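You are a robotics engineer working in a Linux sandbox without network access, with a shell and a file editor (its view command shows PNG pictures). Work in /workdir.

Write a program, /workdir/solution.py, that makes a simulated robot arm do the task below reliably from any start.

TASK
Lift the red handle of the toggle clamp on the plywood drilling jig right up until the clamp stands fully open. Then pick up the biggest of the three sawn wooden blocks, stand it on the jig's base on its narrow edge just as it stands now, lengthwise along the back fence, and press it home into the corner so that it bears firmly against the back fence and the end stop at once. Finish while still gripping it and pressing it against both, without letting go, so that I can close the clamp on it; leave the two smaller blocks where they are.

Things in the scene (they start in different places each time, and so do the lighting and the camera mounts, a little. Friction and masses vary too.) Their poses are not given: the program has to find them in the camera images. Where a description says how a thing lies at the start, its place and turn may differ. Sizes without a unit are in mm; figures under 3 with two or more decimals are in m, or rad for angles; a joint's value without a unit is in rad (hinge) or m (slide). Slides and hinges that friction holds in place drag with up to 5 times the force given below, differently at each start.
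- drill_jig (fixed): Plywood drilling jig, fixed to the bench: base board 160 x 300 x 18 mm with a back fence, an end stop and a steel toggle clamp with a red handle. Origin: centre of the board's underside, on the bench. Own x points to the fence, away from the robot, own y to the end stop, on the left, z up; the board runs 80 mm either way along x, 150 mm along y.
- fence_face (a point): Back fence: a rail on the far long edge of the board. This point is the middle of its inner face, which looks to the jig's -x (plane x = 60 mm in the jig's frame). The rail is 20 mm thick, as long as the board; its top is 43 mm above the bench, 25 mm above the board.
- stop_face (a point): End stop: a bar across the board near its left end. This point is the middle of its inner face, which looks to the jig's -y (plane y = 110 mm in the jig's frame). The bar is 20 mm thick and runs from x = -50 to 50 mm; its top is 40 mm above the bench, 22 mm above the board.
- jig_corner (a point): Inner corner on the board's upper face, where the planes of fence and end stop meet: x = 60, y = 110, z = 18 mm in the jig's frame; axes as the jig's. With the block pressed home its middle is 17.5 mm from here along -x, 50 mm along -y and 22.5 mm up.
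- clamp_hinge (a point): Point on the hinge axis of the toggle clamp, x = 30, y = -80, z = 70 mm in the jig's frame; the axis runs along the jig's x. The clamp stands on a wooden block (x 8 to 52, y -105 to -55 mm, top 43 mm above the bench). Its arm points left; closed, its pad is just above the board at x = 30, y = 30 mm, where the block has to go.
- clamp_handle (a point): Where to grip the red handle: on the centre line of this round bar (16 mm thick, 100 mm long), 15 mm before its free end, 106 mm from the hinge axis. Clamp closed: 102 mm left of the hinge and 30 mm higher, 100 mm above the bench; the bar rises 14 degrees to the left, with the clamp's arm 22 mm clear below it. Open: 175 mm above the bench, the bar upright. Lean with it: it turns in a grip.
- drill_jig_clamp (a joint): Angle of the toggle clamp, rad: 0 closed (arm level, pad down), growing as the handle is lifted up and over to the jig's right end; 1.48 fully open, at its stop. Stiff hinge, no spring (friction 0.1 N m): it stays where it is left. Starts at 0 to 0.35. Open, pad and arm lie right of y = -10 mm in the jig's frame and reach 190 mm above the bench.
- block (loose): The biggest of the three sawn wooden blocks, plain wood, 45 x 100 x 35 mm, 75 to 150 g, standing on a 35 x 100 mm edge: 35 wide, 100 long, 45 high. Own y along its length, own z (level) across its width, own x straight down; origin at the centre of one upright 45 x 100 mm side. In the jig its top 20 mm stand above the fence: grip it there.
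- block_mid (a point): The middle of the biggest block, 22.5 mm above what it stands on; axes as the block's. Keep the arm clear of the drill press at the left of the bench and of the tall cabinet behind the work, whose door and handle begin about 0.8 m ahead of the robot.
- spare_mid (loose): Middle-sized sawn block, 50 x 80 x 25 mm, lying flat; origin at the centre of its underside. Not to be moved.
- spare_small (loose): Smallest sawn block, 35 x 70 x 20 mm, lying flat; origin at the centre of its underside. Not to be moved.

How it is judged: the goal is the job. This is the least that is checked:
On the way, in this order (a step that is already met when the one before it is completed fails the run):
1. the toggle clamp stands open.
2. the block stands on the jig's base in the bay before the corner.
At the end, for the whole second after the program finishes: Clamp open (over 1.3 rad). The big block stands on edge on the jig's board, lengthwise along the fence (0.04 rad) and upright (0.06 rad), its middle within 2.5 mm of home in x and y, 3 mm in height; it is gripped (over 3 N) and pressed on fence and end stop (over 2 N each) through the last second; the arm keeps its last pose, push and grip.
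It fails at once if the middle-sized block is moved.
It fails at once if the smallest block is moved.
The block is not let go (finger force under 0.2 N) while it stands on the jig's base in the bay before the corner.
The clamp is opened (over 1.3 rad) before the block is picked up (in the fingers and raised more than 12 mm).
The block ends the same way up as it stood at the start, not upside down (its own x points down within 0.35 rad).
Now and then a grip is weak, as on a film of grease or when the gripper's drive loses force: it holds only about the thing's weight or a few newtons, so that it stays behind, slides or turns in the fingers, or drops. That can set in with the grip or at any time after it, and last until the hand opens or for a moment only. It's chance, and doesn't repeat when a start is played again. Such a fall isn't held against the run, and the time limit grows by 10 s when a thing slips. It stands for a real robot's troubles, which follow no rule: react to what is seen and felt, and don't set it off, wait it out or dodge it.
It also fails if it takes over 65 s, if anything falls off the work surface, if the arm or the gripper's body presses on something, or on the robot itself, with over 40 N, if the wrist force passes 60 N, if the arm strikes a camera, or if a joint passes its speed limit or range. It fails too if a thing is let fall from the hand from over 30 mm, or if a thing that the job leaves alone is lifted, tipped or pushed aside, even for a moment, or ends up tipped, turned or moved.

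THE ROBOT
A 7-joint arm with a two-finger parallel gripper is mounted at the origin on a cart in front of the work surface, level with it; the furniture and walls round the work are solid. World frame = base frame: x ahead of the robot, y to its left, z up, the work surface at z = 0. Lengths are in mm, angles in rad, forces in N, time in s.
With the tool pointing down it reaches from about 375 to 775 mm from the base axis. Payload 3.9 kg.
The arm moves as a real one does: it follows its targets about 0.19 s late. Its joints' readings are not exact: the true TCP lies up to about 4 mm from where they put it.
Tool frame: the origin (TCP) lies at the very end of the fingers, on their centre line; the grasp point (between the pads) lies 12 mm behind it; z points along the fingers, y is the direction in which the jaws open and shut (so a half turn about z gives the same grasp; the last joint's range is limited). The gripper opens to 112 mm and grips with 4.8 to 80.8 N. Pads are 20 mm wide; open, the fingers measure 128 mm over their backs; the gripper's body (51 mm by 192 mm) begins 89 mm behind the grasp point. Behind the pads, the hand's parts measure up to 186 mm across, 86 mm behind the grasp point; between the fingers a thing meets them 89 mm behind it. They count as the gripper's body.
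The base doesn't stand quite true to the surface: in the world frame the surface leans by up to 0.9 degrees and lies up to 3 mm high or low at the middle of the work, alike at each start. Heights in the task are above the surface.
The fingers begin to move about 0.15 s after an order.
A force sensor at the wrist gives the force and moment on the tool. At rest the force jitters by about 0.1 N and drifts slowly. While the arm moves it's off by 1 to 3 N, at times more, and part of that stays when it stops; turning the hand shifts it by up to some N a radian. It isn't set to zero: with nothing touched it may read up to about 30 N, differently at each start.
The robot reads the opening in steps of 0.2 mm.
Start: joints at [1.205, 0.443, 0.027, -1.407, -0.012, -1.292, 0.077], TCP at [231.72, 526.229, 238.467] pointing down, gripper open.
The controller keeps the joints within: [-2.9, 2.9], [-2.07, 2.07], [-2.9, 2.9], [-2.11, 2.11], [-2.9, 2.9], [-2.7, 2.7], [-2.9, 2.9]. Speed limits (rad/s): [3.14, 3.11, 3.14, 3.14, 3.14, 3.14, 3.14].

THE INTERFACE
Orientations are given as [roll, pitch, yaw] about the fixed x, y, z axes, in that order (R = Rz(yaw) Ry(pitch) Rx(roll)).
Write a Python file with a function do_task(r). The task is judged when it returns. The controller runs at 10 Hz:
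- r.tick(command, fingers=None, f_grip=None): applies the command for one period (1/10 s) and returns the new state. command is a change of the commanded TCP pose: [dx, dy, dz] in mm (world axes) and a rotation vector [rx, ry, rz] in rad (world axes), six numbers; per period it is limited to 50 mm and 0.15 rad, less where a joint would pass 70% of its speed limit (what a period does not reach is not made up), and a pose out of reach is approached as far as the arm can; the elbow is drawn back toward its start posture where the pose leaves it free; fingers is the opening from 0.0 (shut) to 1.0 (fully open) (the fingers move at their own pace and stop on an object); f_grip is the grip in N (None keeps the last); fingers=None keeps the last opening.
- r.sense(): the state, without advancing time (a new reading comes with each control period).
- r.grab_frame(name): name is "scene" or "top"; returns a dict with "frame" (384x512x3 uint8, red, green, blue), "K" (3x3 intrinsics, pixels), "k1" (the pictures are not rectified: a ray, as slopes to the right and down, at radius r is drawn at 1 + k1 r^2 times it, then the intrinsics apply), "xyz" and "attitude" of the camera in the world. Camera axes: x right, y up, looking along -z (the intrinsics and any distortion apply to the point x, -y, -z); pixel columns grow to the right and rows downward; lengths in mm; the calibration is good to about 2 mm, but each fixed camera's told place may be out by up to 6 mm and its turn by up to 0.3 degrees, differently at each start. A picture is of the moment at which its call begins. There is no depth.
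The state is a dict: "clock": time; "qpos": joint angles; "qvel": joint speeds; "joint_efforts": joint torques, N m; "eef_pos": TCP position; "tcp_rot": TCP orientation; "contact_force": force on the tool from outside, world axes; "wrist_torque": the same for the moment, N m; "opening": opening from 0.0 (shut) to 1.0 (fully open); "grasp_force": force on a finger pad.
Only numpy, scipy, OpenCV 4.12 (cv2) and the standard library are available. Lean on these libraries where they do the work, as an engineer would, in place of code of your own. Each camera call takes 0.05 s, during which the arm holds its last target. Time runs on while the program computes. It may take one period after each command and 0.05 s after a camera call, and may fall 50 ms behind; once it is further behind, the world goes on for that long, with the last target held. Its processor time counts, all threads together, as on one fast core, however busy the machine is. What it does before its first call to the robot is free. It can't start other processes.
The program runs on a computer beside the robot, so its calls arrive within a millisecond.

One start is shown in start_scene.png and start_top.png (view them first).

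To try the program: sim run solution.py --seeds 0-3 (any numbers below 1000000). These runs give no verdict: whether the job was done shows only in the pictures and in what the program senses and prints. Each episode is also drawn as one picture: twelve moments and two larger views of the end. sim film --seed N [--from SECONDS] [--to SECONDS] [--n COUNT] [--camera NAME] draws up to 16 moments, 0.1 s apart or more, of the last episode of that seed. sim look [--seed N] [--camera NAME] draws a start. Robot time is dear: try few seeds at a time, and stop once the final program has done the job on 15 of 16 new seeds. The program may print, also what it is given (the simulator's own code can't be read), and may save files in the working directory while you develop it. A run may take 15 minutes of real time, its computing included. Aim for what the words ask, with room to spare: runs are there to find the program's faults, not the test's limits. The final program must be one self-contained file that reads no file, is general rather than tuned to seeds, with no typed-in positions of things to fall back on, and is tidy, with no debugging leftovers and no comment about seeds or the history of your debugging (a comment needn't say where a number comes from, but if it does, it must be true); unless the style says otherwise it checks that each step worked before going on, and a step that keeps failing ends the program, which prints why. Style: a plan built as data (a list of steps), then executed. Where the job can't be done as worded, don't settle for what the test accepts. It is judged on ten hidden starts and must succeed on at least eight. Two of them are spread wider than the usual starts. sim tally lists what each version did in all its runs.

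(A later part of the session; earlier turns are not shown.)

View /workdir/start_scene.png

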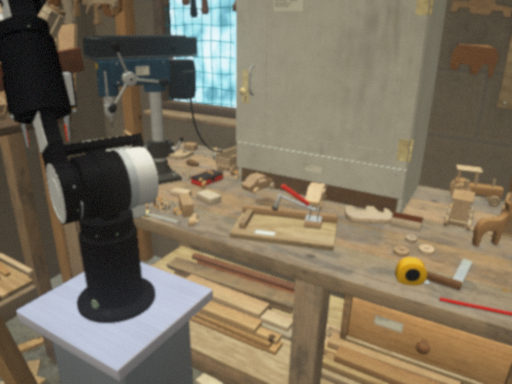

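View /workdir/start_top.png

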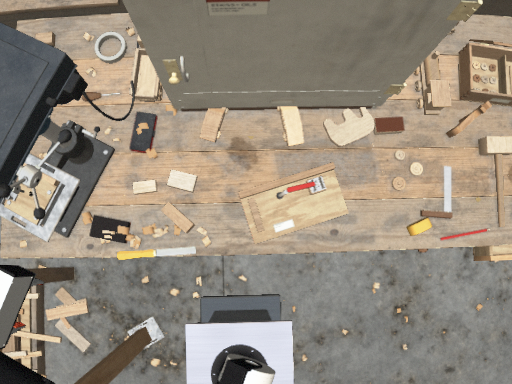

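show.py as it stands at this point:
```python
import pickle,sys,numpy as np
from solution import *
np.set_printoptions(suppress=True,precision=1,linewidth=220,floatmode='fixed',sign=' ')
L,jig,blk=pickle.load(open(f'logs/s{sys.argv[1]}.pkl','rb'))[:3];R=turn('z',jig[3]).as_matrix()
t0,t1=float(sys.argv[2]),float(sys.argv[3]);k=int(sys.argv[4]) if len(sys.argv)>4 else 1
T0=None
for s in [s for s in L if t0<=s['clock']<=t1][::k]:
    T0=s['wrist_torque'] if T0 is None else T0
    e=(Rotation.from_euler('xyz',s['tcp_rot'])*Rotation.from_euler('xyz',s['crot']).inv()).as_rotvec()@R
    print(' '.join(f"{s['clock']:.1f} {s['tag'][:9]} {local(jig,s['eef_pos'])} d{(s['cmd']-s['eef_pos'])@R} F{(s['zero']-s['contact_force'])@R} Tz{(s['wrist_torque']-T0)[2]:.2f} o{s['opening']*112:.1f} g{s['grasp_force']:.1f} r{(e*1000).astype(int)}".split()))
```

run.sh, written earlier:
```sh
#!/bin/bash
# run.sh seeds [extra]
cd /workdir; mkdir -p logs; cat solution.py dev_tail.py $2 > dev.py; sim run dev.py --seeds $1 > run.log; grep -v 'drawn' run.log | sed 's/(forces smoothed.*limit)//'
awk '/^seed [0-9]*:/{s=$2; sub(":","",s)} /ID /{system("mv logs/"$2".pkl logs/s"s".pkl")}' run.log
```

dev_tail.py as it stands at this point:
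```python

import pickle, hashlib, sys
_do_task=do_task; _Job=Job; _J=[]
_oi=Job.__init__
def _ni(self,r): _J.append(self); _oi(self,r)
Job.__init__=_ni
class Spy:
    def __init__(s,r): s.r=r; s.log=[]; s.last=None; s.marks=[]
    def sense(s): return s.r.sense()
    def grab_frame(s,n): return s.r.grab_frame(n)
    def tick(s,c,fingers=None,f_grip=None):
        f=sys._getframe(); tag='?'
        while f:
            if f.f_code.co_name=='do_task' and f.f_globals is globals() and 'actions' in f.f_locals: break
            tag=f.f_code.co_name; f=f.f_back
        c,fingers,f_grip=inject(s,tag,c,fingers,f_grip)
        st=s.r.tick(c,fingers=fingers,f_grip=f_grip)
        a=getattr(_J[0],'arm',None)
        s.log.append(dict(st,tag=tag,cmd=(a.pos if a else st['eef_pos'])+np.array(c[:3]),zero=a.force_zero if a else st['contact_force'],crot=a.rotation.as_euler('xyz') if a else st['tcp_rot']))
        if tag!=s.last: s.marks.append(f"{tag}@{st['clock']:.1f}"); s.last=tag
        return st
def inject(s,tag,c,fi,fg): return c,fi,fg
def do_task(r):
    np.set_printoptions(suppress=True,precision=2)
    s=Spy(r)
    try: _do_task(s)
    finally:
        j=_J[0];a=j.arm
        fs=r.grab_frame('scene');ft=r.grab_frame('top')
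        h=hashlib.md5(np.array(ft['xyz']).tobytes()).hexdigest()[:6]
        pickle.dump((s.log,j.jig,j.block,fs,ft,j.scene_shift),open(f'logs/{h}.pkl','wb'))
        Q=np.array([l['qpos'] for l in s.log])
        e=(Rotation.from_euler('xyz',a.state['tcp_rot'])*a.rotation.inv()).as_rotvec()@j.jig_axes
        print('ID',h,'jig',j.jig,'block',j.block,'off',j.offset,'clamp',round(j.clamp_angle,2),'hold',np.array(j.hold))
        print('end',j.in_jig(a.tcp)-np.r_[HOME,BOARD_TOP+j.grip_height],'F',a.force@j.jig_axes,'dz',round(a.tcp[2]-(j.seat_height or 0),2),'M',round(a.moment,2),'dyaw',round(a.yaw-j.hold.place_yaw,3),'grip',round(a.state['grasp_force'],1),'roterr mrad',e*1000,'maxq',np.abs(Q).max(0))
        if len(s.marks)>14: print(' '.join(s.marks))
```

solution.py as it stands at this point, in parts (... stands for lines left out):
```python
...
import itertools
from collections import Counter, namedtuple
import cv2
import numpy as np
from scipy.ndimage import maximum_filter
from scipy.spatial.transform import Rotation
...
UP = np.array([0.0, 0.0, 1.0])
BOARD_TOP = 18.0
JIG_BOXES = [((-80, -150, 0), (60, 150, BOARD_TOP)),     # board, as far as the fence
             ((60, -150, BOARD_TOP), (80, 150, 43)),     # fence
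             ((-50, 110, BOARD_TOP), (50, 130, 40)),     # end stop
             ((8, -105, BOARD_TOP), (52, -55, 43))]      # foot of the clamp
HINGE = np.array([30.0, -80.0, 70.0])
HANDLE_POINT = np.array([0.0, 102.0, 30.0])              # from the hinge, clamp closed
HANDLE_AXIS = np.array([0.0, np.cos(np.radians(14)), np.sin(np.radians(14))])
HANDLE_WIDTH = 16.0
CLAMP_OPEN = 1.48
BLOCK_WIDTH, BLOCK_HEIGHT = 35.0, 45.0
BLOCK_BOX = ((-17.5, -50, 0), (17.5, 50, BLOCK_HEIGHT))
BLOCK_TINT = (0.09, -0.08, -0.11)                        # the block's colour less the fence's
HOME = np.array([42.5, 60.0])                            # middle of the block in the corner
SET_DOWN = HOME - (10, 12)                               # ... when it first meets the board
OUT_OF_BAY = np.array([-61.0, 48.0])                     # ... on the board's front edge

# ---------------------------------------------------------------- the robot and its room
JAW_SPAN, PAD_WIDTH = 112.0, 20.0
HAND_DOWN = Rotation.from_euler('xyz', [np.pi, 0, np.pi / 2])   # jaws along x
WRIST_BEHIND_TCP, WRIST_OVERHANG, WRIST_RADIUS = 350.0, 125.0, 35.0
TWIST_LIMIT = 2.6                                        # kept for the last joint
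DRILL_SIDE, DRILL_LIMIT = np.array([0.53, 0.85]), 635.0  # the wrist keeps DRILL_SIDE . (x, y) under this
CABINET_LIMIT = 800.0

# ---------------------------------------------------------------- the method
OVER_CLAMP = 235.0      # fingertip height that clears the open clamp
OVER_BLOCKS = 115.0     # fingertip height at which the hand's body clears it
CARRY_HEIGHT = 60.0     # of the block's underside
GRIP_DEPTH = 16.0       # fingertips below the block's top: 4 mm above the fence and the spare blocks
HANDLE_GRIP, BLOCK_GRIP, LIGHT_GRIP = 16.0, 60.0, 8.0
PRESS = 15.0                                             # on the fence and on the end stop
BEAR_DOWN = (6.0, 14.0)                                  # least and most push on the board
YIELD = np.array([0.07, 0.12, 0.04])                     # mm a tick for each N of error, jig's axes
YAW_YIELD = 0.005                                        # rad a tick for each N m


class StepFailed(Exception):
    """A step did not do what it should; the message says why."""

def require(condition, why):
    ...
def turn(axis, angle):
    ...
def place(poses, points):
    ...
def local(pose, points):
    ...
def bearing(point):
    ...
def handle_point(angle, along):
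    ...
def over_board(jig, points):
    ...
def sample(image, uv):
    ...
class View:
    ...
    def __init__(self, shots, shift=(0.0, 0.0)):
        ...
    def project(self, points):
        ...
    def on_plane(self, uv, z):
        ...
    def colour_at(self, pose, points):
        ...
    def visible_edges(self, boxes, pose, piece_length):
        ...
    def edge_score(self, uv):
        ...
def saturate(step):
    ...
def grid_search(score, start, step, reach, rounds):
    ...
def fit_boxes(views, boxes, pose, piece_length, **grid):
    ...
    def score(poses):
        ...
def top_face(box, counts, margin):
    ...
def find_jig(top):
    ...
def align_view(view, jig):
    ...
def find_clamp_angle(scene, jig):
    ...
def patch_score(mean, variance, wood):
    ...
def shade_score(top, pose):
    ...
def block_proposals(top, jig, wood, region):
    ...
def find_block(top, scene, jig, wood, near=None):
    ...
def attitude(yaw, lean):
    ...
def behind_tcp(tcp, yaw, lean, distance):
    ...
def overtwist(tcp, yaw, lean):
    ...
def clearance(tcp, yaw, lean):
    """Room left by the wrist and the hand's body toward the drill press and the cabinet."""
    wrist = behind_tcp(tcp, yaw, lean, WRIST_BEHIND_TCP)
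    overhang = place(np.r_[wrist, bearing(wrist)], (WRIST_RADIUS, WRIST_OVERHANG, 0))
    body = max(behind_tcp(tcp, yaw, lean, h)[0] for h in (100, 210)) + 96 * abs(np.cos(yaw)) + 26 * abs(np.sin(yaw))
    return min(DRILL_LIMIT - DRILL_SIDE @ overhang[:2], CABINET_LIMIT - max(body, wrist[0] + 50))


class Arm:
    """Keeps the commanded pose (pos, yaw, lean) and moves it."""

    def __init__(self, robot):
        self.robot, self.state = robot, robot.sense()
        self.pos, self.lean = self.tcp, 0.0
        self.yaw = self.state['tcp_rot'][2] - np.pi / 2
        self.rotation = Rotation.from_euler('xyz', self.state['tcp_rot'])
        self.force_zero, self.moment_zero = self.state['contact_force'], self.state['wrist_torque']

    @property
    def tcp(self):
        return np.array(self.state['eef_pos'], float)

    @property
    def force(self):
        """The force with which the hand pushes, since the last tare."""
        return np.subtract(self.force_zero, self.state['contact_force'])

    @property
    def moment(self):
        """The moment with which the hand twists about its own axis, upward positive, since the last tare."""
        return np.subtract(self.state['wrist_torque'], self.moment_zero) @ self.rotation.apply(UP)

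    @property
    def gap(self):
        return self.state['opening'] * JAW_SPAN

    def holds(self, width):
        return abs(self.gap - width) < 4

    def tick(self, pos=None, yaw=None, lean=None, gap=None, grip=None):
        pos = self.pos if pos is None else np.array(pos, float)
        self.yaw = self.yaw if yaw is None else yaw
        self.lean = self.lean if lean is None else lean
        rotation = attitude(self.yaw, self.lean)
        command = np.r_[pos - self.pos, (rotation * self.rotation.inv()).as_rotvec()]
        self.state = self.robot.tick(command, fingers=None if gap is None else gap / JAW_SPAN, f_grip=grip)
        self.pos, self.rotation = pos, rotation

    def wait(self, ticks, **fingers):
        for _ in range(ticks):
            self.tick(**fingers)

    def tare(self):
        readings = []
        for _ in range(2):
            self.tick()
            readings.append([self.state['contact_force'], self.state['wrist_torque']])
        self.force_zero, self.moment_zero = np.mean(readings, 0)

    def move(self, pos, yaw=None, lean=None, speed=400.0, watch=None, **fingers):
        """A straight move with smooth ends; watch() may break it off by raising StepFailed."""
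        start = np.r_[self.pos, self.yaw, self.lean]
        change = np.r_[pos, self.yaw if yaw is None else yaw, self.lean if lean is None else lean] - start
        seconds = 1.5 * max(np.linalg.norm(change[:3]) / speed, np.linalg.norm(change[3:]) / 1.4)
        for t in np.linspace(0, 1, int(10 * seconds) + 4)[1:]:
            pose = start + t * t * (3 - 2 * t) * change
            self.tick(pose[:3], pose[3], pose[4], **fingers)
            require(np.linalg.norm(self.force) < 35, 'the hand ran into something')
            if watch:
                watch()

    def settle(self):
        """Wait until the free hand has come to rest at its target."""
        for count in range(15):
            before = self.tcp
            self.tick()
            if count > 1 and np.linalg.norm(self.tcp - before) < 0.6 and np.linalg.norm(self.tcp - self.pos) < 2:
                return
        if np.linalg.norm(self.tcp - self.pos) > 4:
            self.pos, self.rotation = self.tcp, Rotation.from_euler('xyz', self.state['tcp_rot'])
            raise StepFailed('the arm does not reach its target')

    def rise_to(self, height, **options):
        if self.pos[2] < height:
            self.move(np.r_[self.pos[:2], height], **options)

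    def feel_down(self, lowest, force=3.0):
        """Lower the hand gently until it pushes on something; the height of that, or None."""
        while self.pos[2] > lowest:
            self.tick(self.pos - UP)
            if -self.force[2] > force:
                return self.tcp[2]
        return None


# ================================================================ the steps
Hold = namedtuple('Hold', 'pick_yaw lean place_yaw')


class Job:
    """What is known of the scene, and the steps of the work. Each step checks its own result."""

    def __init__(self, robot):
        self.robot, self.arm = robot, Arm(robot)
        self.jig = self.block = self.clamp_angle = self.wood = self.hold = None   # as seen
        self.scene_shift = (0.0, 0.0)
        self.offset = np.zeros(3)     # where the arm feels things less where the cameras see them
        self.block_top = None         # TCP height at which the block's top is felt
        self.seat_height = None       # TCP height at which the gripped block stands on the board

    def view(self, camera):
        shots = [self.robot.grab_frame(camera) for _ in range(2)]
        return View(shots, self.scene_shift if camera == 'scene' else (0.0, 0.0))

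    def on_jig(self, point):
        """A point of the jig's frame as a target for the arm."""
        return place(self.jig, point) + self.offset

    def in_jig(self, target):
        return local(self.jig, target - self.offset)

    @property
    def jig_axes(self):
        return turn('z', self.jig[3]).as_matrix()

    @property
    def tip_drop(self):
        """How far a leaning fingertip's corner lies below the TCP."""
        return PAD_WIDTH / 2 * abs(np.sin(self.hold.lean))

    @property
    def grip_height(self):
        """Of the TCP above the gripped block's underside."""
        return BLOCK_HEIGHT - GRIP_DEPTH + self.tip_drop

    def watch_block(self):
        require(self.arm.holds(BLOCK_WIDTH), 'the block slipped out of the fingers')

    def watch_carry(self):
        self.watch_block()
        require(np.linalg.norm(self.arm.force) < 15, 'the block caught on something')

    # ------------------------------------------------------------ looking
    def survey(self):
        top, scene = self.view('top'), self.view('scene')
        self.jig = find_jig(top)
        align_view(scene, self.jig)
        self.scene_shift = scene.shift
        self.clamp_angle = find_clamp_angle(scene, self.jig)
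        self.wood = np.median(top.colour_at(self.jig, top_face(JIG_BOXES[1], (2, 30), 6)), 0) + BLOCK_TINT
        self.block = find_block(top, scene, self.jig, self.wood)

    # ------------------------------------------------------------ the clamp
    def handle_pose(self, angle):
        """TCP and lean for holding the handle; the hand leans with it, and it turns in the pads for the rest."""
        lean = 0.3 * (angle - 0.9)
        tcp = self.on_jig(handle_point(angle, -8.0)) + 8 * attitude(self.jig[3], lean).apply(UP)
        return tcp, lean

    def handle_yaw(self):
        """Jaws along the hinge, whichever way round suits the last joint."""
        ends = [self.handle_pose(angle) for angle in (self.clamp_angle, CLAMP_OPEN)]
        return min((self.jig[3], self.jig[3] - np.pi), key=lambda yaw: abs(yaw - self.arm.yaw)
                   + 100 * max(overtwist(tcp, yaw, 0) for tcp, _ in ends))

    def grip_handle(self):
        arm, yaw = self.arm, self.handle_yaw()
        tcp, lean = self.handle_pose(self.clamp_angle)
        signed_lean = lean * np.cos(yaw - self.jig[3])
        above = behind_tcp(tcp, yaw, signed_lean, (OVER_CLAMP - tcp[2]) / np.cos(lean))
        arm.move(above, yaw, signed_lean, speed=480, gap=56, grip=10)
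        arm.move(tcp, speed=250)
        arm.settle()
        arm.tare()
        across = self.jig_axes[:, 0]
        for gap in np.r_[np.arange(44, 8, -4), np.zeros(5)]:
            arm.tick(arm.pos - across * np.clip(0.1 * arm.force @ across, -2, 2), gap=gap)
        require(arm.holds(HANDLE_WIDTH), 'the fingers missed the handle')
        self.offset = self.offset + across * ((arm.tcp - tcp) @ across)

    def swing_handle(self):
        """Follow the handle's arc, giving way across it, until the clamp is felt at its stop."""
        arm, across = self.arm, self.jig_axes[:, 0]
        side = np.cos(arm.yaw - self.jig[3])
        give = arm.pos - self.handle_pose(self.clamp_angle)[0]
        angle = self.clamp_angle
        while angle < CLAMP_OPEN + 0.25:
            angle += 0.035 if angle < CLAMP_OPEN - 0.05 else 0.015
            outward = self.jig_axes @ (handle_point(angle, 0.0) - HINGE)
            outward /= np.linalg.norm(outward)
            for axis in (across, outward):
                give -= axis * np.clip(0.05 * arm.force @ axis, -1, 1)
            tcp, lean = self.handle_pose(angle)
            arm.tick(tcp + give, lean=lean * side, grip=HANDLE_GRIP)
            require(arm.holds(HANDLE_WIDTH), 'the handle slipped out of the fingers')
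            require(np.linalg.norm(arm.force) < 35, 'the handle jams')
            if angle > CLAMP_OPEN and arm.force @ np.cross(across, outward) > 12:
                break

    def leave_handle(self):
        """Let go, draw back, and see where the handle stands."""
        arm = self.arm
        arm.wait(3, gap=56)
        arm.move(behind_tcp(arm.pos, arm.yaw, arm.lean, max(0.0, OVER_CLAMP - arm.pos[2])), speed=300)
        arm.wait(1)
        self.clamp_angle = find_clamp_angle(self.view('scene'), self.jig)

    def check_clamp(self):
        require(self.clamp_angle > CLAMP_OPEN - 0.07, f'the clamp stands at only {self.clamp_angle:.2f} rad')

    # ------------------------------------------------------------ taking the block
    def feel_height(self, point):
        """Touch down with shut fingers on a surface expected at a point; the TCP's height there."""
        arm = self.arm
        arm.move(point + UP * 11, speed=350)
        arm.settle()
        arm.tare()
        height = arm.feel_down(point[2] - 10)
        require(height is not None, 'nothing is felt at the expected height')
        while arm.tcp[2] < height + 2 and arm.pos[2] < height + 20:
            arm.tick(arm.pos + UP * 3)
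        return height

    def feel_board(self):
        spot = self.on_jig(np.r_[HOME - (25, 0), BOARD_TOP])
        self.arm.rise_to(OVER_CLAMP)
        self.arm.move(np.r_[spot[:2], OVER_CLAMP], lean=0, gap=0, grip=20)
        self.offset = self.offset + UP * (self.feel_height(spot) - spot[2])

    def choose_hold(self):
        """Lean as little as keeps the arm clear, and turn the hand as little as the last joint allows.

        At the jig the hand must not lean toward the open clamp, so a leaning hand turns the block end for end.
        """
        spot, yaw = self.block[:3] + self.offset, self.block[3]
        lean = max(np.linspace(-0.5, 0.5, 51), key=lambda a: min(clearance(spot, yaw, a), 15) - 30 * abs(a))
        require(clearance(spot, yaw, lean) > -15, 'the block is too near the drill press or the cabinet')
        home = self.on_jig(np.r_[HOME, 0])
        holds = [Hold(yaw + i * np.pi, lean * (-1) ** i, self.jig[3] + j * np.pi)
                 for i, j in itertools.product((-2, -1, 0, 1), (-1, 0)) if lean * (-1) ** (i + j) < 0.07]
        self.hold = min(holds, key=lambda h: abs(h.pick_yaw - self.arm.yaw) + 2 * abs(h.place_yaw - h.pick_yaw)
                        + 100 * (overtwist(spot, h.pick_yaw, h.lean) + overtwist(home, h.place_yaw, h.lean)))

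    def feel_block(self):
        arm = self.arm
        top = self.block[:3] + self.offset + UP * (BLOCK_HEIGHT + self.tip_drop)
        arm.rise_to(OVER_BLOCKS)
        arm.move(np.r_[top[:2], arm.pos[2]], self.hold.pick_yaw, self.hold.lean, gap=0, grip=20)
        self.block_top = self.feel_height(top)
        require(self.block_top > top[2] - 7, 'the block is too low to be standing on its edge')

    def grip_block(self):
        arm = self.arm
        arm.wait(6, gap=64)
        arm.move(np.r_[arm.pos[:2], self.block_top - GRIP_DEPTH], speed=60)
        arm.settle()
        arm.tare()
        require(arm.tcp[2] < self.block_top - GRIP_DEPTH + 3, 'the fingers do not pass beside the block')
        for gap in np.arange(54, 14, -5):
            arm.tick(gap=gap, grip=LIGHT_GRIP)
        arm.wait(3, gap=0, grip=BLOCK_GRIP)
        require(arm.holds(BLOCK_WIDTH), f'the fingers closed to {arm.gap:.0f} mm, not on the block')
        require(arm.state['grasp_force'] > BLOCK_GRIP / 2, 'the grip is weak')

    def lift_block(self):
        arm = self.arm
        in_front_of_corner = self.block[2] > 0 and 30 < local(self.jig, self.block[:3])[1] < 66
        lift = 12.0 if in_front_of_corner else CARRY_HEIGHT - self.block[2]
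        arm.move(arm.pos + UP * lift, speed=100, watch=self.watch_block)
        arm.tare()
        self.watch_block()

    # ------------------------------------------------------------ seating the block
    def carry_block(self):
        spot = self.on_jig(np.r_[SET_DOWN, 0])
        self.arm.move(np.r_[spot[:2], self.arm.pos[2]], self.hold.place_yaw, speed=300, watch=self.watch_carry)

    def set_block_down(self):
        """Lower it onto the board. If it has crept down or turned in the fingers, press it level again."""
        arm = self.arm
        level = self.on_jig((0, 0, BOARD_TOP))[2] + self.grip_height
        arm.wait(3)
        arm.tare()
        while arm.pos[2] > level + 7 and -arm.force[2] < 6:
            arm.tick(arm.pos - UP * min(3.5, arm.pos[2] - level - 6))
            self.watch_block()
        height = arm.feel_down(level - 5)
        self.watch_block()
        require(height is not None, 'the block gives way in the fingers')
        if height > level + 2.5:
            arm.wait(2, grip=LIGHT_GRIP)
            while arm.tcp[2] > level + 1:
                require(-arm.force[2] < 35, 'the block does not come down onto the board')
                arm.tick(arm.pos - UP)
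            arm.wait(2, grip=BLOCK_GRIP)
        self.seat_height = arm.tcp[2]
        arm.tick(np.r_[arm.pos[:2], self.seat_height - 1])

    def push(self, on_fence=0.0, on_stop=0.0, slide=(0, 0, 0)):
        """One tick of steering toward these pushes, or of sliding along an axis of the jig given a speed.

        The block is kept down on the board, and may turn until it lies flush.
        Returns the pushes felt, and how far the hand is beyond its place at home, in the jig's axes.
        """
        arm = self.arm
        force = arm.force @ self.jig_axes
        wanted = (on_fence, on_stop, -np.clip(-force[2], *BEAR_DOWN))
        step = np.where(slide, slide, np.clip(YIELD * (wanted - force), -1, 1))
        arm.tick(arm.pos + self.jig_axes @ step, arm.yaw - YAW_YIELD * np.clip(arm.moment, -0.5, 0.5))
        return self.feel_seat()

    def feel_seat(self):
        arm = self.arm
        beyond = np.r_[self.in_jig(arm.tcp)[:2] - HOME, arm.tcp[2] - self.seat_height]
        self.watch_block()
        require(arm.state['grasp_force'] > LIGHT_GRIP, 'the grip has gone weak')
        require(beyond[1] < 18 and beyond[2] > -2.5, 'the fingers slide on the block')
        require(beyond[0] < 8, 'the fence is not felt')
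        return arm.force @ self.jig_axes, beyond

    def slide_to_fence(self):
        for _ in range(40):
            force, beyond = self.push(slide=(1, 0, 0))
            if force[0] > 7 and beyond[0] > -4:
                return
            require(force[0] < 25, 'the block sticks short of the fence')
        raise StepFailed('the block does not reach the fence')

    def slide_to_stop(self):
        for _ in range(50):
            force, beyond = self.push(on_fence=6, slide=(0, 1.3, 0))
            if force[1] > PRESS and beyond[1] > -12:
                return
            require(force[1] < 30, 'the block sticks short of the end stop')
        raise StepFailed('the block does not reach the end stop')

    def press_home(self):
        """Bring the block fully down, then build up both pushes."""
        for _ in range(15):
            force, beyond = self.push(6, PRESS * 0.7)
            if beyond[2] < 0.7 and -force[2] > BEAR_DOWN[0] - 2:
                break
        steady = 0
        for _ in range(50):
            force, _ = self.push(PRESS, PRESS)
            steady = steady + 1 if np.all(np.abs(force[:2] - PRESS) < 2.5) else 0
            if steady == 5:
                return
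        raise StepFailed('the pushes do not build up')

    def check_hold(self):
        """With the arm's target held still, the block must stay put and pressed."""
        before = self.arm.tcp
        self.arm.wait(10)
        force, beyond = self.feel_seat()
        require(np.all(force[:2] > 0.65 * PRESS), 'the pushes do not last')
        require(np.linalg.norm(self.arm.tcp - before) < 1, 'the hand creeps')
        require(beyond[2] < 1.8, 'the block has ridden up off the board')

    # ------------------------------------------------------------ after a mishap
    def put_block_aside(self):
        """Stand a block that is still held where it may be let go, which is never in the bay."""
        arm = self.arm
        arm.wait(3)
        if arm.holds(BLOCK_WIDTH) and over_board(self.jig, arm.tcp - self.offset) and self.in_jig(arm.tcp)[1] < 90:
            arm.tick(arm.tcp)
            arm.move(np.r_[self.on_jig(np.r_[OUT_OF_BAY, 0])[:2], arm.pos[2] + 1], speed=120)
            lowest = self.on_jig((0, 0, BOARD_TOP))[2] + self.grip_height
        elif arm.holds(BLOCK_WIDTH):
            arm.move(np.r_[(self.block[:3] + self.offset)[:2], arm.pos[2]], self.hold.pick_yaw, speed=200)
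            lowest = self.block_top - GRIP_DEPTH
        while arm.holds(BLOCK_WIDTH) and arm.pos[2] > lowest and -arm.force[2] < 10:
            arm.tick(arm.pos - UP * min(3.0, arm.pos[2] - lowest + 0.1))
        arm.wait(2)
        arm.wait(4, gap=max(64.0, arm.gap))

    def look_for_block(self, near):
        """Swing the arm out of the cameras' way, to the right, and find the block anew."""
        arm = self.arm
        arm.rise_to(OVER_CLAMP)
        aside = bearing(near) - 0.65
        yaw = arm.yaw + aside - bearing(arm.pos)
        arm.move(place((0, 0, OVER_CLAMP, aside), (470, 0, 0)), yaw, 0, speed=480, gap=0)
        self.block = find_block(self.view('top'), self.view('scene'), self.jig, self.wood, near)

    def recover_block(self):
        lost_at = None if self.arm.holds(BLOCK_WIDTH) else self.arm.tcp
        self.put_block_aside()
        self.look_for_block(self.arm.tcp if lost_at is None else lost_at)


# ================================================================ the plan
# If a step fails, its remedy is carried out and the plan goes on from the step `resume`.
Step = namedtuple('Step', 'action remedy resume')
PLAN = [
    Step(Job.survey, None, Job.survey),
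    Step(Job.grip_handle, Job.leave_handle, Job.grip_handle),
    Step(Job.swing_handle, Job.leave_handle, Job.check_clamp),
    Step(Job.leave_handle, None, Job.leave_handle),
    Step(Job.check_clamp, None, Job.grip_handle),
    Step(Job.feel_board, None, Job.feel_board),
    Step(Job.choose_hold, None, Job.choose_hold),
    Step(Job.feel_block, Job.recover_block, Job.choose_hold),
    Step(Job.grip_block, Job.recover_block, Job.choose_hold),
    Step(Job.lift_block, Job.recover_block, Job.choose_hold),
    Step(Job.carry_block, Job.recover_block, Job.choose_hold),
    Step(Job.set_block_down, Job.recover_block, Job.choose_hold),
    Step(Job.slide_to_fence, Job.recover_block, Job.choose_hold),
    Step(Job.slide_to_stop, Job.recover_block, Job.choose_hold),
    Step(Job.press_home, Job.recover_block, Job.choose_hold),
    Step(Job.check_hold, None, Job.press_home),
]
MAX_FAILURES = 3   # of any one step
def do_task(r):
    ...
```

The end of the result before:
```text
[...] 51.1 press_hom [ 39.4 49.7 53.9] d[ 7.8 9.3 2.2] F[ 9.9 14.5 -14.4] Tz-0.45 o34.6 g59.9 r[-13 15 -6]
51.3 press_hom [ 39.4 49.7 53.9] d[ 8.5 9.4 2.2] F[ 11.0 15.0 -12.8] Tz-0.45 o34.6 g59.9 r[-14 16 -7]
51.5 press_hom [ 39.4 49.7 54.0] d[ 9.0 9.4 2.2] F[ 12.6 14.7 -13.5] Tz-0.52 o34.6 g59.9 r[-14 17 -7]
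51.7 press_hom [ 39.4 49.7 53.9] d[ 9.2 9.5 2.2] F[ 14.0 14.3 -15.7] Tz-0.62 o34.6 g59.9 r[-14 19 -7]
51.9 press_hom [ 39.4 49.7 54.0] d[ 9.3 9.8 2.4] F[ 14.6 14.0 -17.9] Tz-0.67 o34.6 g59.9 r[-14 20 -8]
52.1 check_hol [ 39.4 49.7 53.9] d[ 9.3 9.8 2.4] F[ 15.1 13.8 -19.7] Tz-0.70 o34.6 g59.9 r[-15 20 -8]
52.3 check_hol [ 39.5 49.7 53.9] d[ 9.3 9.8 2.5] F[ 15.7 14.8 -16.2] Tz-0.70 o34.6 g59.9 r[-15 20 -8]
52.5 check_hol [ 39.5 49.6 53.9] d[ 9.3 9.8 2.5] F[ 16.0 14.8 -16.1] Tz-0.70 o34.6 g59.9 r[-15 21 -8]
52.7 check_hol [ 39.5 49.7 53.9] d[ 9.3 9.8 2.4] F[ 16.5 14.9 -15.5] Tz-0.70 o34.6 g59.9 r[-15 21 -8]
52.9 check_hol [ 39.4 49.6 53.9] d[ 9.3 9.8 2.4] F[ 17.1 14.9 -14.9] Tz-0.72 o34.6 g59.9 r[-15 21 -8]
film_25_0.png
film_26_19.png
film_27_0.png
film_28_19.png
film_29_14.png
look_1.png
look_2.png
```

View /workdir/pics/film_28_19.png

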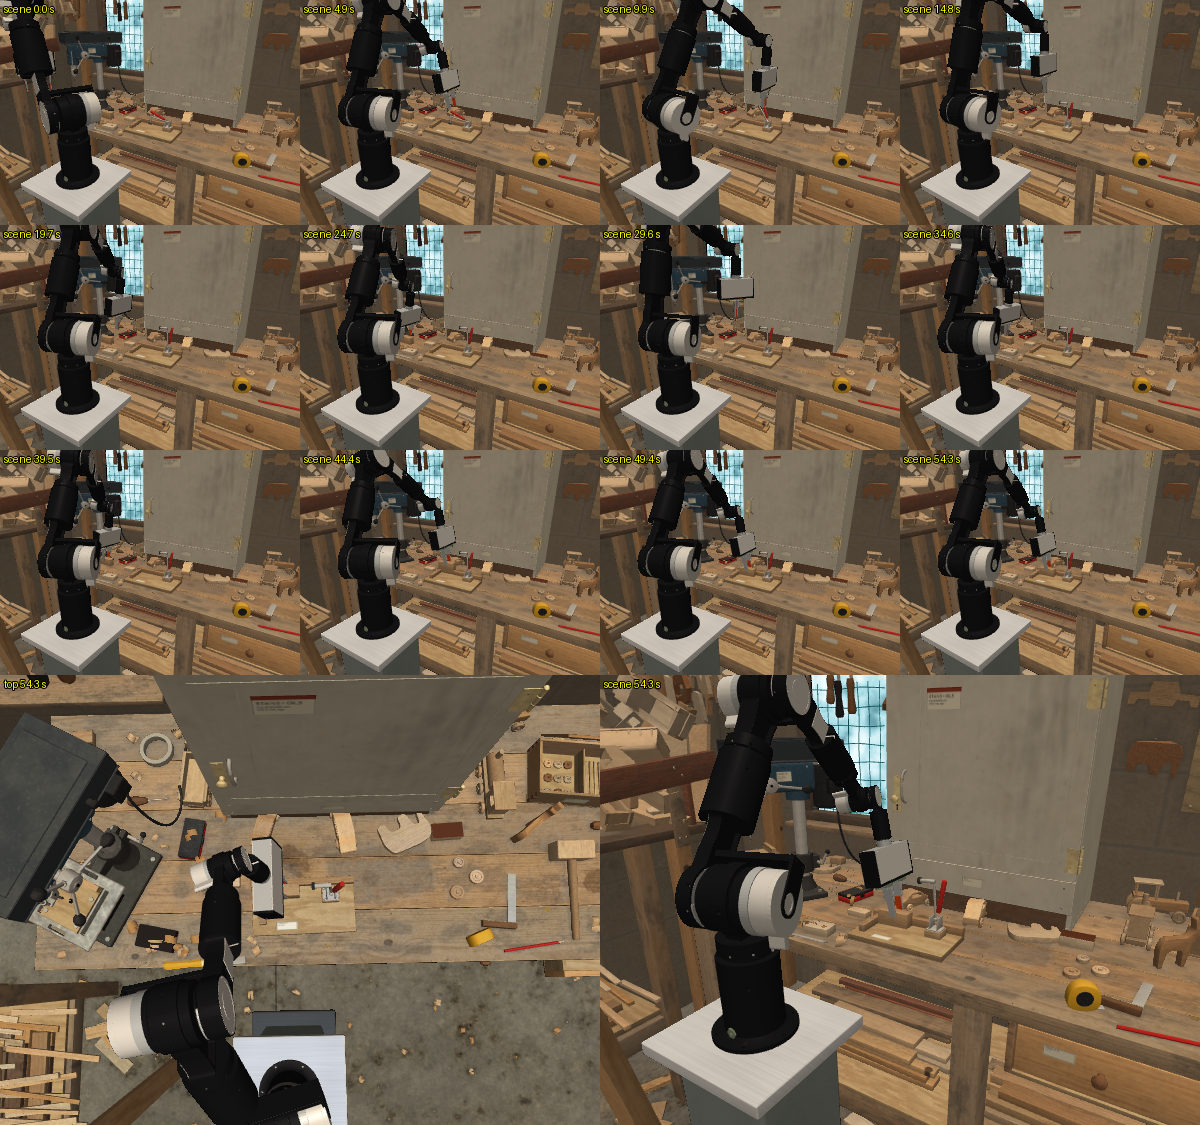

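```bash
cd /workdir; python3 - <<'E'
s=open('solution.py').read()
def rep(a,b):
    global s
    assert s.count(a)==1,a
    s=s.replace(a,b)
rep("""BEAR_DOWN = (6.0, 14.0)                                  # least and most push on the board
YIELD = np.array([0.07, 0.12, 0.04])  ""","""SKIM, BEAR_DOWN = (-4.0, 3.0), (6.0, 12.0)               # ranges of push on the board: sliding, at home
YIELD = np.array([0.07, 0.12, 0.05])  """)
rep("PRESS = 15.0 ","PRESS = 14.0 ")
rep("""HOME = np.array""","""STOP_FACE = 110.0
HOME = np.array""")
rep("""        self.rotation = Rotation.from_euler('xyz', self.state['tcp_rot'])
        self.force_zero,""","""        self.rotation = self.tcp_rotation
        self.trim = np.zeros(3)       # rotation vector that makes up for the wrist's give under load
        self.force_zero,""")
rep("""    @property
    def force(self):""","""    @property
    def tcp_rotation(self):
        return Rotation.from_euler('xyz', self.state['tcp_rot'])

    @property
    def force(self):""")
rep("self.tcp, Rotation.from_euler('xyz', self.state['tcp_rot'])","self.tcp, self.tcp_rotation")
rep("        rotation = attitude(self.yaw, self.lean)\n","        rotation = Rotation.from_rotvec(self.trim) * attitude(self.yaw, self.lean)\n")
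rep("""            self.tick(pose[:3], pose[3], pose[4], **fingers)
""","""            self.trim = self.trim * (1 - t)
            self.tick(pose[:3], pose[3], pose[4], **fingers)
""")
rep("""    def rise_to(""","""    def correct_tilt(self):
        error = (attitude(self.yaw, self.lean) * self.tcp_rotation.inv()).as_rotvec()
        self.trim = np.clip(self.trim + 0.1 * error * (1, 1, 0), -0.03, 0.03)

    def rise_to(""")
rep("""    def feel_down(self, lowest, force=3.0):
        \"\"\"Lower the hand gently until it pushes on something; the height of that, or None.\"\"\"
        while self.pos[2] > lowest:
            self.tick(self.pos - UP)
            if -self.force[2] > force:
                return self.tcp[2]
        return None
""","""    def feel(self, direction, distance):
        \"\"\"Creep along a direction until the hand pushes on something; the TCP there, or None.\"\"\"
        for _ in range(int(distance)):
            self.tick(self.pos + direction)
            if self.force @ direction > 3:
                return self.tcp
        return None
""")
rep("""        height = arm.feel_down(point[2] - 10)
        require(height is not None, 'nothing is felt at the expected height')
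        while arm.tcp[2] < height + 2 and arm.pos[2] < height + 20:
            arm.tick(arm.pos + UP * 3)
        return height
""","""        touch = arm.feel(-UP, 23)
        require(touch is not None, 'nothing is felt at the expected height')
        arm.tick(arm.pos + UP * 5)
        while arm.tcp[2] < touch[2] + 1 and arm.pos[2] < touch[2] + 20:
            arm.tick(arm.pos + UP * 2)
        return touch[2]
""")
rep("""        spot = self.on_jig(np.r_[HOME - (25, 0), BOARD_TOP])
""","""        spot = self.on_jig((15, STOP_FACE - PAD_WIDTH / 2 - 17, BOARD_TOP))
""")
rep("""    def choose_hold(self):""","""    def feel_stop(self):
        arm, along = self.arm, self.jig_axes[:, 1]
        spot = self.on_jig((15, STOP_FACE - PAD_WIDTH / 2, BOARD_TOP + 9))
        arm.move(spot - 12 * along)
        arm.tare()
        touch = arm.feel(along, 30)
        require(touch is not None, 'the end stop is not felt')
        self.offset = self.offset + along * ((touch - spot) @ along)
        arm.move(touch - 8 * along)

    def choose_hold(self):""")
rep("""    def grip_block(self):
        arm = self.arm
        arm.wait(6, gap=64)
        arm.move(np.r_[arm.pos[:2], self.block_top - GRIP_DEPTH], speed=60)
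        arm.settle()
        arm.tare()
        require(arm.tcp[2] < self.block_top - GRIP_DEPTH + 3, 'the fingers do not pass beside the block')
        for gap in np.arange(54, 14, -5):
            arm.tick(gap=gap, grip=LIGHT_GRIP)
        arm.wait(3, gap=0, grip=BLOCK_GRIP)
        require(arm.holds(BLOCK_WIDTH), f'the fingers closed to {arm.gap:.0f} mm, not on the block')
        require(arm.state['grasp_force'] > BLOCK_GRIP / 2, 'the grip is weak')
""","""    def open_fingers(self):
        self.arm.wait(6, gap=60)

    def straddle_block(self):
        arm = self.arm
        self.open_fingers()
        arm.move(np.r_[arm.pos[:2], self.block_top - GRIP_DEPTH], speed=60,
                 watch=lambda: require(-arm.force[2] < 10, 'the fingers do not pass beside the block'))
        arm.settle()

    def grip_block(self):
        arm = self.arm
        for gap in np.arange(50, 14, -5):
            arm.tick(gap=gap, grip=LIGHT_GRIP)
        arm.wait(3, gap=0, grip=BLOCK_GRIP)
        require(arm.holds(BLOCK_WIDTH), f'the fingers closed to {arm.gap:.0f} mm, not on the block')

    def check_grip(self):
        require(self.arm.state['grasp_force'] > 0.7 * BLOCK_GRIP, 'the grip is weak')
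""")
rep("""        height = arm.feel_down(level - 5)
        self.watch_block()
        require(height is not None, 'the block gives way in the fingers')
        if height > level + 2.5:""","""        touch = arm.feel(-UP, arm.pos[2] - level + 6)
        self.watch_block()
        require(touch is not None, 'the block gives way in the fingers')
        if touch[2] > level + 2.5:""")
rep("""        arm.tick(np.r_[arm.pos[:2], self.seat_height - 1])

    def push(self, on_fence=0.0, on_stop=0.0, slide=(0, 0, 0)):""","""        arm.tick(np.r_[arm.pos[:2], self.seat_height + 2])

    def push(self, on_board, on_fence=0.0, on_stop=0.0, slide=(0, 0, 0)):""")
rep("The block is kept down on the board, and may turn until it lies flush.","The block is kept upright, and may turn until it lies flush.")
rep("*BEAR_DOWN))\n","*on_board))\n")
rep("""        arm.tick(arm.pos + self.jig_axes @ step,""","""        arm.correct_tilt()
        arm.tick(arm.pos + self.jig_axes @ step,""")
rep("self.push(slide=(1, 0, 0))","self.push(SKIM, slide=(1, 0, 0))")
rep("self.push(on_fence=6,","self.push(SKIM, on_fence=6,")
rep("""        for _ in range(15):
            force, beyond = self.push(6, PRESS * 0.7)
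            if beyond[2] < 0.7 and -force[2] > BEAR_DOWN[0] - 2:
                break
""","""        for _ in range(20):
            force, _ = self.push(BEAR_DOWN, 6, 8, slide=(0, 0, -0.7))
            if -force[2] > BEAR_DOWN[0]:
                break
""")
rep("self.push(PRESS, PRESS)","self.push(BEAR_DOWN, PRESS, PRESS)")
rep("""    Step(Job.choose_hold, None""","""    Step(Job.feel_stop, None, Job.feel_board),
    Step(Job.choose_hold, None""")
rep("""    Step(Job.grip_block, Job.recover_block, Job.choose_hold),
""","""    Step(Job.straddle_block, Job.recover_block, Job.choose_hold),
    Step(Job.grip_block, Job.recover_block, Job.choose_hold),
    Step(Job.check_grip, Job.open_fingers, Job.grip_block),
""")
open('solution.py','w').write(s)
E
sed -i "s/len(s.marks)>14/len(s.marks)>15/; s/e=(Rotation.from_euler('xyz',a.state\['tcp_rot'\])\*a.rotation.inv())/e=(a.tcp_rotation*attitude(a.yaw,a.lean).inv())/" dev_tail.py
./run.sh 19; ./run.sh 14;python3 show.py 14 17 22 2; python3 show.py 14 33 50 2
```

```text
seed 19: ran (42.73 s, 1.32 s of it while the program computed)
  peaks : {'wrist_N': 27.5, 'joint_speed': 0.36}
  printed:
    Done: the clamp is open and the block is held against the fence and the end stop.
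    ID f65bab jig [524.31 -43.13   0.     0.02] block [565.   342.5    0.    -0.08] off [-3.63 -3.74  3.94] clamp 1.48 hold [-0.08  0.2  -3.12]
    end [ 0.49 -2.88  0.72] F [ 13.84  13.86 -12.05] dz 0.48 M -0.02 dyaw 0.014 grip 59.9 roterr mrad [-0.67  0.9  -7.75] maxq [1.2  0.74 0.63 1.78 0.26 1.4  1.97]
1 run
seed 14: ran (43.01 s, 1.21 s of it while the program computed)
  peaks : {'wrist_N': 24.56, 'joint_speed': 0.42}
  printed:
    Done: the clamp is open and the block is held against the fence and the end stop.
    ID 36696e jig [ 482.4  -288.35    0.      0.27] block [519.5   66.     0.     0.13] off [ 3.21 -6.63  1.79] clamp 1.48 hold [0.13 0.   0.27]
    end [0.96 2.1  1.05] F [12.82 12.09 -6.4 ] dz 0.34 M -0.12 dyaw -0.021 grip 59.8 roterr mrad [-0.21  3.27  9.9 ] maxq [1.2  0.85 0.34 1.84 0.1  1.78 2.43]
1 run
17.0 feel_boar [ 15.3 84.1 28.7] d[ 1.0 -1.1 -1.7] F[-0.0 -0.0 0.0] Tz0.00 o0.5 g0.0 r[ 2 1 0]
17.2 feel_boar [ 15.5 84.0 26.9] d[ 0.8 -1.0 -1.9] F[ 0.1 0.0 0.2] Tz-0.01 o0.5 g0.0 r[ 2 1 0]
17.4 feel_boar [ 16.0 83.7 25.2] d[ 0.3 -0.7 -2.2] F[-0.1 -0.3 -0.2] Tz-0.01 o0.5 g0.0 r[ 2 0 0]
17.6 feel_boar [ 16.5 83.3 23.5] d[-0.2 -0.3 -2.5] F[ 0.2 0.1 0.2] Tz-0.01 o0.5 g0.0 r[ 1 0 0]
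17.8 feel_boar [ 16.8 83.1 21.6] d[-0.4 -0.1 -2.6] F[ 0.5 -0.5 0.0] Tz-0.01 o0.5 g0.0 r[ 1 0 0]
18.0 feel_boar [ 17.0 83.0 19.8] d[-0.7 0.0 -2.8] F[ 1.0 -1.5 -9.2] Tz0.01 o0.5 g4.7 r[ 0 0 0]
18.2 feel_boar [ 17.0 83.0 19.8] d[-0.7 0.0 4.2] F[ 1.0 -1.3 -6.1] Tz0.00 o0.5 g3.1 r[ 0 0 0]
18.4 feel_boar [ 15.8 83.7 20.7] d[ 0.5 -0.7 7.3] F[ 0.1 0.4 0.7] Tz-0.00 o0.5 g0.0 r[ 3 3 0]
18.6 feel_stop [ 16.2 83.5 26.9] d[ 0.1 0.8 2.8] F[ 0.2 -0.0 0.4] Tz0.00 o0.5 g0.0 r[ 2 1 0]
18.8 feel_stop [ 17.8 84.4 30.3] d[-1.5 3.6 -1.5] F[-0.0 -0.4 0.2] Tz-0.01 o0.5 g0.0 r[ 0 -1 1]
19.0 feel_stop [ 17.8 87.2 30.4] d[-1.4 0.8 -1.6] F[ 0.4 -0.1 0.3] Tz-0.01 o0.5 g0.0 r[ 1 0 1]
19.2 feel_stop [ 16.4 88.8 29.6] d[-0.0 1.2 -0.8] F[ 0.2 0.2 0.2] Tz-0.00 o0.5 g0.0 r[ 2 1 0]
19.4 feel_stop [ 16.5 90.4 29.6] d[-0.2 1.6 -0.8] F[ 0.0 -0.1 -0.4] Tz-0.00 o0.5 g0.0 r[ 1 0 0]
19.6 feel_stop [ 16.6 92.4 29.6] d[-0.3 1.6 -0.8] F[ 0.1 -0.3 -0.1] Tz-0.01 o0.5 g0.0 r[ 1 0 0]
19.8 feel_stop [ 16.6 92.8 29.6] d[-0.3 3.2 -0.8] F[ 0.6 6.8 3.8] Tz0.03 o0.5 g3.4 r[-1 -1 0]
20.0 feel_stop [ 16.6 92.7 29.7] d[-0.0 -5.1 -0.2] F[-0.4 7.2 5.9] Tz0.02 o0.5 g3.6 r[-2 -1 0]
20.2 feel_bloc [ 17.4 91.0 31.5] d[-0.8 -6.2 4.5] F[-0.2 -0.0 -0.2] Tz0.00 o0.5 g0.0 r[ 0 -2 2]
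20.4 feel_bloc [ 16.0 87.9 40.0] d[ 0.7 -3.2 32.3] F[ 0.3 -0.2 1.3] Tz-0.01 o0.5 g0.0 r[ 5 4 0]
20.6 feel_bloc [ 17.7 87.5 73.8] d[-1.1 -2.7 34.8] F[-0.3 1.1 -0.9] Tz-0.00 o0.5 g0.0 r[ 6 1 0]
20.8 feel_bloc [ 18.4 87.0 104.9] d[ 0.4 2.5 10.1] F[ 0.2 -0.4 -0.8] Tz-0.02 o0.5 g0.0 r[ 5 -3 0]
21.0 feel_bloc [ 21.1 92.4 114.3] d[ 13.5 29.8 0.7] F[ 1.1 0.3 0.9] Tz-0.01 o0.5 g0.0 r[ 1 -2 -3]
21.2 feel_bloc [ 38.5 125.1 116.6] d[21.4 49.8 -1.6] F[ 0.8 -0.8 0.4] Tz-0.01 o0.5 g0.0 r[ 1 -1 2]
21.4 feel_bloc [ 61.8 175.0 117.1] d[26.6 59.2 -2.1] F[-0.1 0.5 1.0] Tz-0.01 o0.5 g0.0 r[ 1 1 3]
21.6 feel_bloc [ 87.9 232.3 117.2] d[25.8 54.6 -2.2] F[-0.7 -1.2 1.6] Tz-0.02 o0.5 g0.0 r[ 0 1 4]
21.8 feel_bloc [ 113.9 282.3 120.1] d[15.5 37.3 -5.1] F[-2.1 -1.6 0.3] Tz-0.02 o0.5 g0.0 r[ 0 -8 3]
33.0 set_block [ 34.0 41.0 58.2] d[-0.2 -0.2 -4.4] F[-0.1 0.5 0.9] Tz0.00 o34.6 g59.7 r[ 1 0 0]
33.2 set_block [ 34.0 41.0 54.5] d[-0.2 -0.3 -2.7] F[-0.0 0.4 0.3] Tz-0.01 o34.6 g59.7 r[ 1 0 0]
33.4 set_block [ 34.1 41.0 52.4] d[-0.3 -0.2 -2.6] F[ 0.4 0.3 0.4] Tz-0.01 o34.6 g59.7 r[ 1 0 0]
33.6 set_block [ 34.1 41.0 50.3] d[-0.3 -0.2 -2.6] F[ 0.4 0.5 0.4] Tz0.01 o34.6 g59.7 r[ 1 0 0]
33.8 set_block [ 34.1 40.9 49.5] d[-0.3 -0.2 2.0] F[ 0.8 -1.6 -12.4] Tz-0.02 o34.6 g59.8 r[ 1 0 0]
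34.0 slide_to_ [ 34.1 40.9 49.5] d[ 1.7 0.3 3.0] F[ 0.4 -1.6 -11.8] Tz0.04 o34.6 g59.8 r[ 1 0 0]
34.2 slide_to_ [ 34.0 41.2 49.5] d[ 3.8 0.2 3.7] F[-0.1 0.5 -1.7] Tz-0.00 o34.6 g59.7 r[ 1 1 -2]
34.4 slide_to_ [ 35.6 41.0 51.4] d[ 4.2 0.3 1.9] F[-0.6 1.0 -0.1] Tz-0.01 o34.6 g59.7 r[ 3 2 -4]
34.6 slide_to_ [ 38.5 40.2 53.2] d[ 3.3 0.9 0.1] F[ 0.4 0.5 0.1] Tz0.00 o34.6 g59.7 r[ 1 0 -3]
34.8 slide_to_ [ 42.0 40.7 54.6] d[ 1.8 0.2 -1.4] F[ 0.2 0.6 0.2] Tz0.01 o34.6 g59.7 r[ 0 -1 -1]
35.0 slide_to_ [ 44.0 40.8 55.3] d[ 1.8 0.0 -2.1] F[ 2.1 0.3 -0.1] Tz-0.09 o34.6 g59.7 r[ 0 -1 0]
35.2 slide_to_ [ 44.3 41.0 54.1] d[ 3.5 -0.3 -0.8] F[ 6.4 0.4 -0.8] Tz-0.30 o34.6 g59.6 r[ 2 2 -1]
35.4 slide_to_ [ 44.5 41.0 53.6] d[ 4.2 0.9 -0.3] F[ 9.2 0.5 -1.5] Tz-0.40 o34.6 g59.6 r[ 3 6 -1]
35.6 slide_to_ [ 44.8 41.5 53.5] d[ 3.4 3.0 -0.2] F[ 15.2 3.4 0.0] Tz-0.50 o34.6 g59.5 r[ 3 8 -1]
35.8 slide_to_ [ 44.7 43.9 52.6] d[ 2.1 3.2 0.6] F[ 9.3 2.1 -0.6] Tz-0.34 o34.6 g59.6 r[ 5 12 2]
36.0 slide_to_ [ 44.7 47.2 50.4] d[ 1.8 2.5 2.9] F[ 7.1 1.5 -0.3] Tz-0.27 o34.6 g59.6 r[ 5 14 6]
36.2 slide_to_ [ 44.7 50.4 50.0] d[ 1.5 1.9 3.2] F[ 7.1 1.8 0.1] Tz-0.21 o34.6 g59.6 r[ 6 14 7]
36.4 slide_to_ [ 44.8 53.5 49.9] d[ 1.3 1.4 3.3] F[ 7.7 1.4 -0.2] Tz-0.10 o34.6 g59.7 r[ 7 15 9]
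36.6 slide_to_ [ 44.7 54.8 50.1] d[ 1.0 2.7 3.2] F[ 8.8 7.3 0.9] Tz0.09 o34.6 g59.7 r[ 4 13 8]
36.8 slide_to_ [ 44.7 55.0 50.7] d[ 0.6 5.1 2.6] F[ 8.9 12.7 1.5] Tz0.22 o34.6 g59.8 r[ 0 10 7]
37.0 press_hom [ 44.7 55.3 51.2] d[ 0.2 5.3 1.4] F[ 8.6 17.8 2.8] Tz0.20 o34.6 g59.8 r[-3 7 4]
37.2 press_hom [ 44.7 55.3 51.2] d[-0.1 3.2 -0.0] F[ 8.6 17.5 0.3] Tz0.15 o34.6 g59.8 r[-4 6 2]
37.4 press_hom [ 44.7 55.3 51.2] d[-0.4 1.2 -1.4] F[ 8.4 17.9 1.3] Tz-0.39 o34.6 g59.6 r[-6 6 3]
37.6 press_hom [ 44.5 55.0 51.1] d[-0.3 -0.1 -2.8] F[ 2.9 9.7 1.0] Tz-0.24 o34.6 g59.6 r[-7 4 7]
37.8 press_hom [ 44.6 54.8 49.9] d[-0.1 0.2 -2.9] F[ 6.0 5.8 -3.4] Tz-0.23 o34.6 g59.6 r[-6 4 8]
38.0 press_hom [ 44.6 54.7 49.6] d[ 0.3 1.6 -3.3] F[ 7.7 2.5 -16.3] Tz-0.25 o34.6 g59.6 r[-6 4 10]
38.2 press_hom [ 44.7 54.7 49.6] d[ 1.2 3.6 -2.9] F[ 8.2 3.5 -16.6] Tz0.06 o34.6 g59.8 r[-7 4 10]
38.4 press_hom [ 44.7 54.7 49.6] d[ 2.0 5.6 -2.4] F[ 7.7 4.6 -15.6] Tz0.45 o34.6 g60.0 r[-7 3 8]
38.6 press_hom [ 44.7 54.7 49.6] d[ 2.9 7.6 -2.1] F[ 10.4 10.7 -12.9] Tz0.51 o34.6 g60.0 r[-8 3 3]
38.8 press_hom [ 44.7 54.8 49.6] d[ 3.2 7.9 -2.0] F[ 12.1 15.7 -11.4] Tz0.51 o34.6 g60.0 r[-9 3 -1]
39.0 press_hom [ 44.7 54.8 49.6] d[ 3.5 7.5 -2.1] F[ 11.1 16.4 -10.7] Tz0.44 o34.6 g59.9 r[-10 2 -5]
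39.2 press_hom [ 44.7 54.9 49.8] d[ 3.9 6.7 -2.3] F[12.1 18.2 -3.4] Tz-0.04 o34.6 g59.7 r[-10 3 -6]
39.4 press_hom [ 44.8 54.9 50.0] d[ 4.1 5.5 -2.7] F[14.4 17.6 -5.9] Tz-0.38 o34.6 g59.6 r[-10 4 -5]
39.6 press_hom [ 44.8 55.0 49.9] d[ 3.9 4.8 -2.7] F[15.8 16.2 -8.7] Tz-0.41 o34.6 g59.6 r[-9 6 -1]
39.8 press_hom [ 44.8 54.9 49.9] d[ 3.7 4.3 -2.7] F[16.6 16.0 -9.7] Tz-0.40 o34.6 g59.6 r[-9 7 2]
40.0 press_hom [ 44.8 54.9 49.9] d[ 3.3 3.8 -2.6] F[17.1 15.8 -9.8] Tz-0.39 o34.6 g59.6 r[-9 8 6]
40.2 press_hom [ 44.8 54.9 49.8] d[ 2.9 3.4 -2.6] F[14.9 13.8 -7.8] Tz-0.17 o34.6 g59.7 r[-9 9 9]
40.4 press_hom [ 44.8 54.9 49.8] d[ 2.8 3.6 -2.6] F[12.9 11.9 -6.4] Tz-0.04 o34.6 g59.7 r[-9 9 10]
40.6 press_hom [ 44.7 54.8 49.8] d[ 3.0 4.2 -2.6] F[12.9 12.1 -6.4] Tz0.05 o34.6 g59.7 r[-9 10 10]
40.8 check_hol [ 44.7 54.8 49.8] d[ 3.0 4.2 -2.6] F[13.1 12.2 -6.5] Tz0.09 o34.6 g59.8 r[-9 10 10]
41.0 check_hol [ 44.8 54.8 49.8] d[ 3.0 4.2 -2.6] F[12.9 12.0 -6.5] Tz0.10 o34.6 g59.8 r[-9 10 10]
41.2 check_hol [ 44.8 54.9 49.8] d[ 3.0 4.1 -2.6] F[12.8 12.1 -6.5] Tz0.10 o34.6 g59.8 r[-9 10 9]
41.4 check_hol [ 44.8 54.8 49.8] d[ 3.0 4.2 -2.6] F[12.8 12.1 -6.3] Tz0.12 o34.6 g59.8 r[-9 10 9]
41.6 check_hol [ 44.8 54.9 49.8] d[ 3.0 4.2 -2.6] F[12.8 12.1 -6.4] Tz0.12 o34.6 g59.8 r[-9 10 9]
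```

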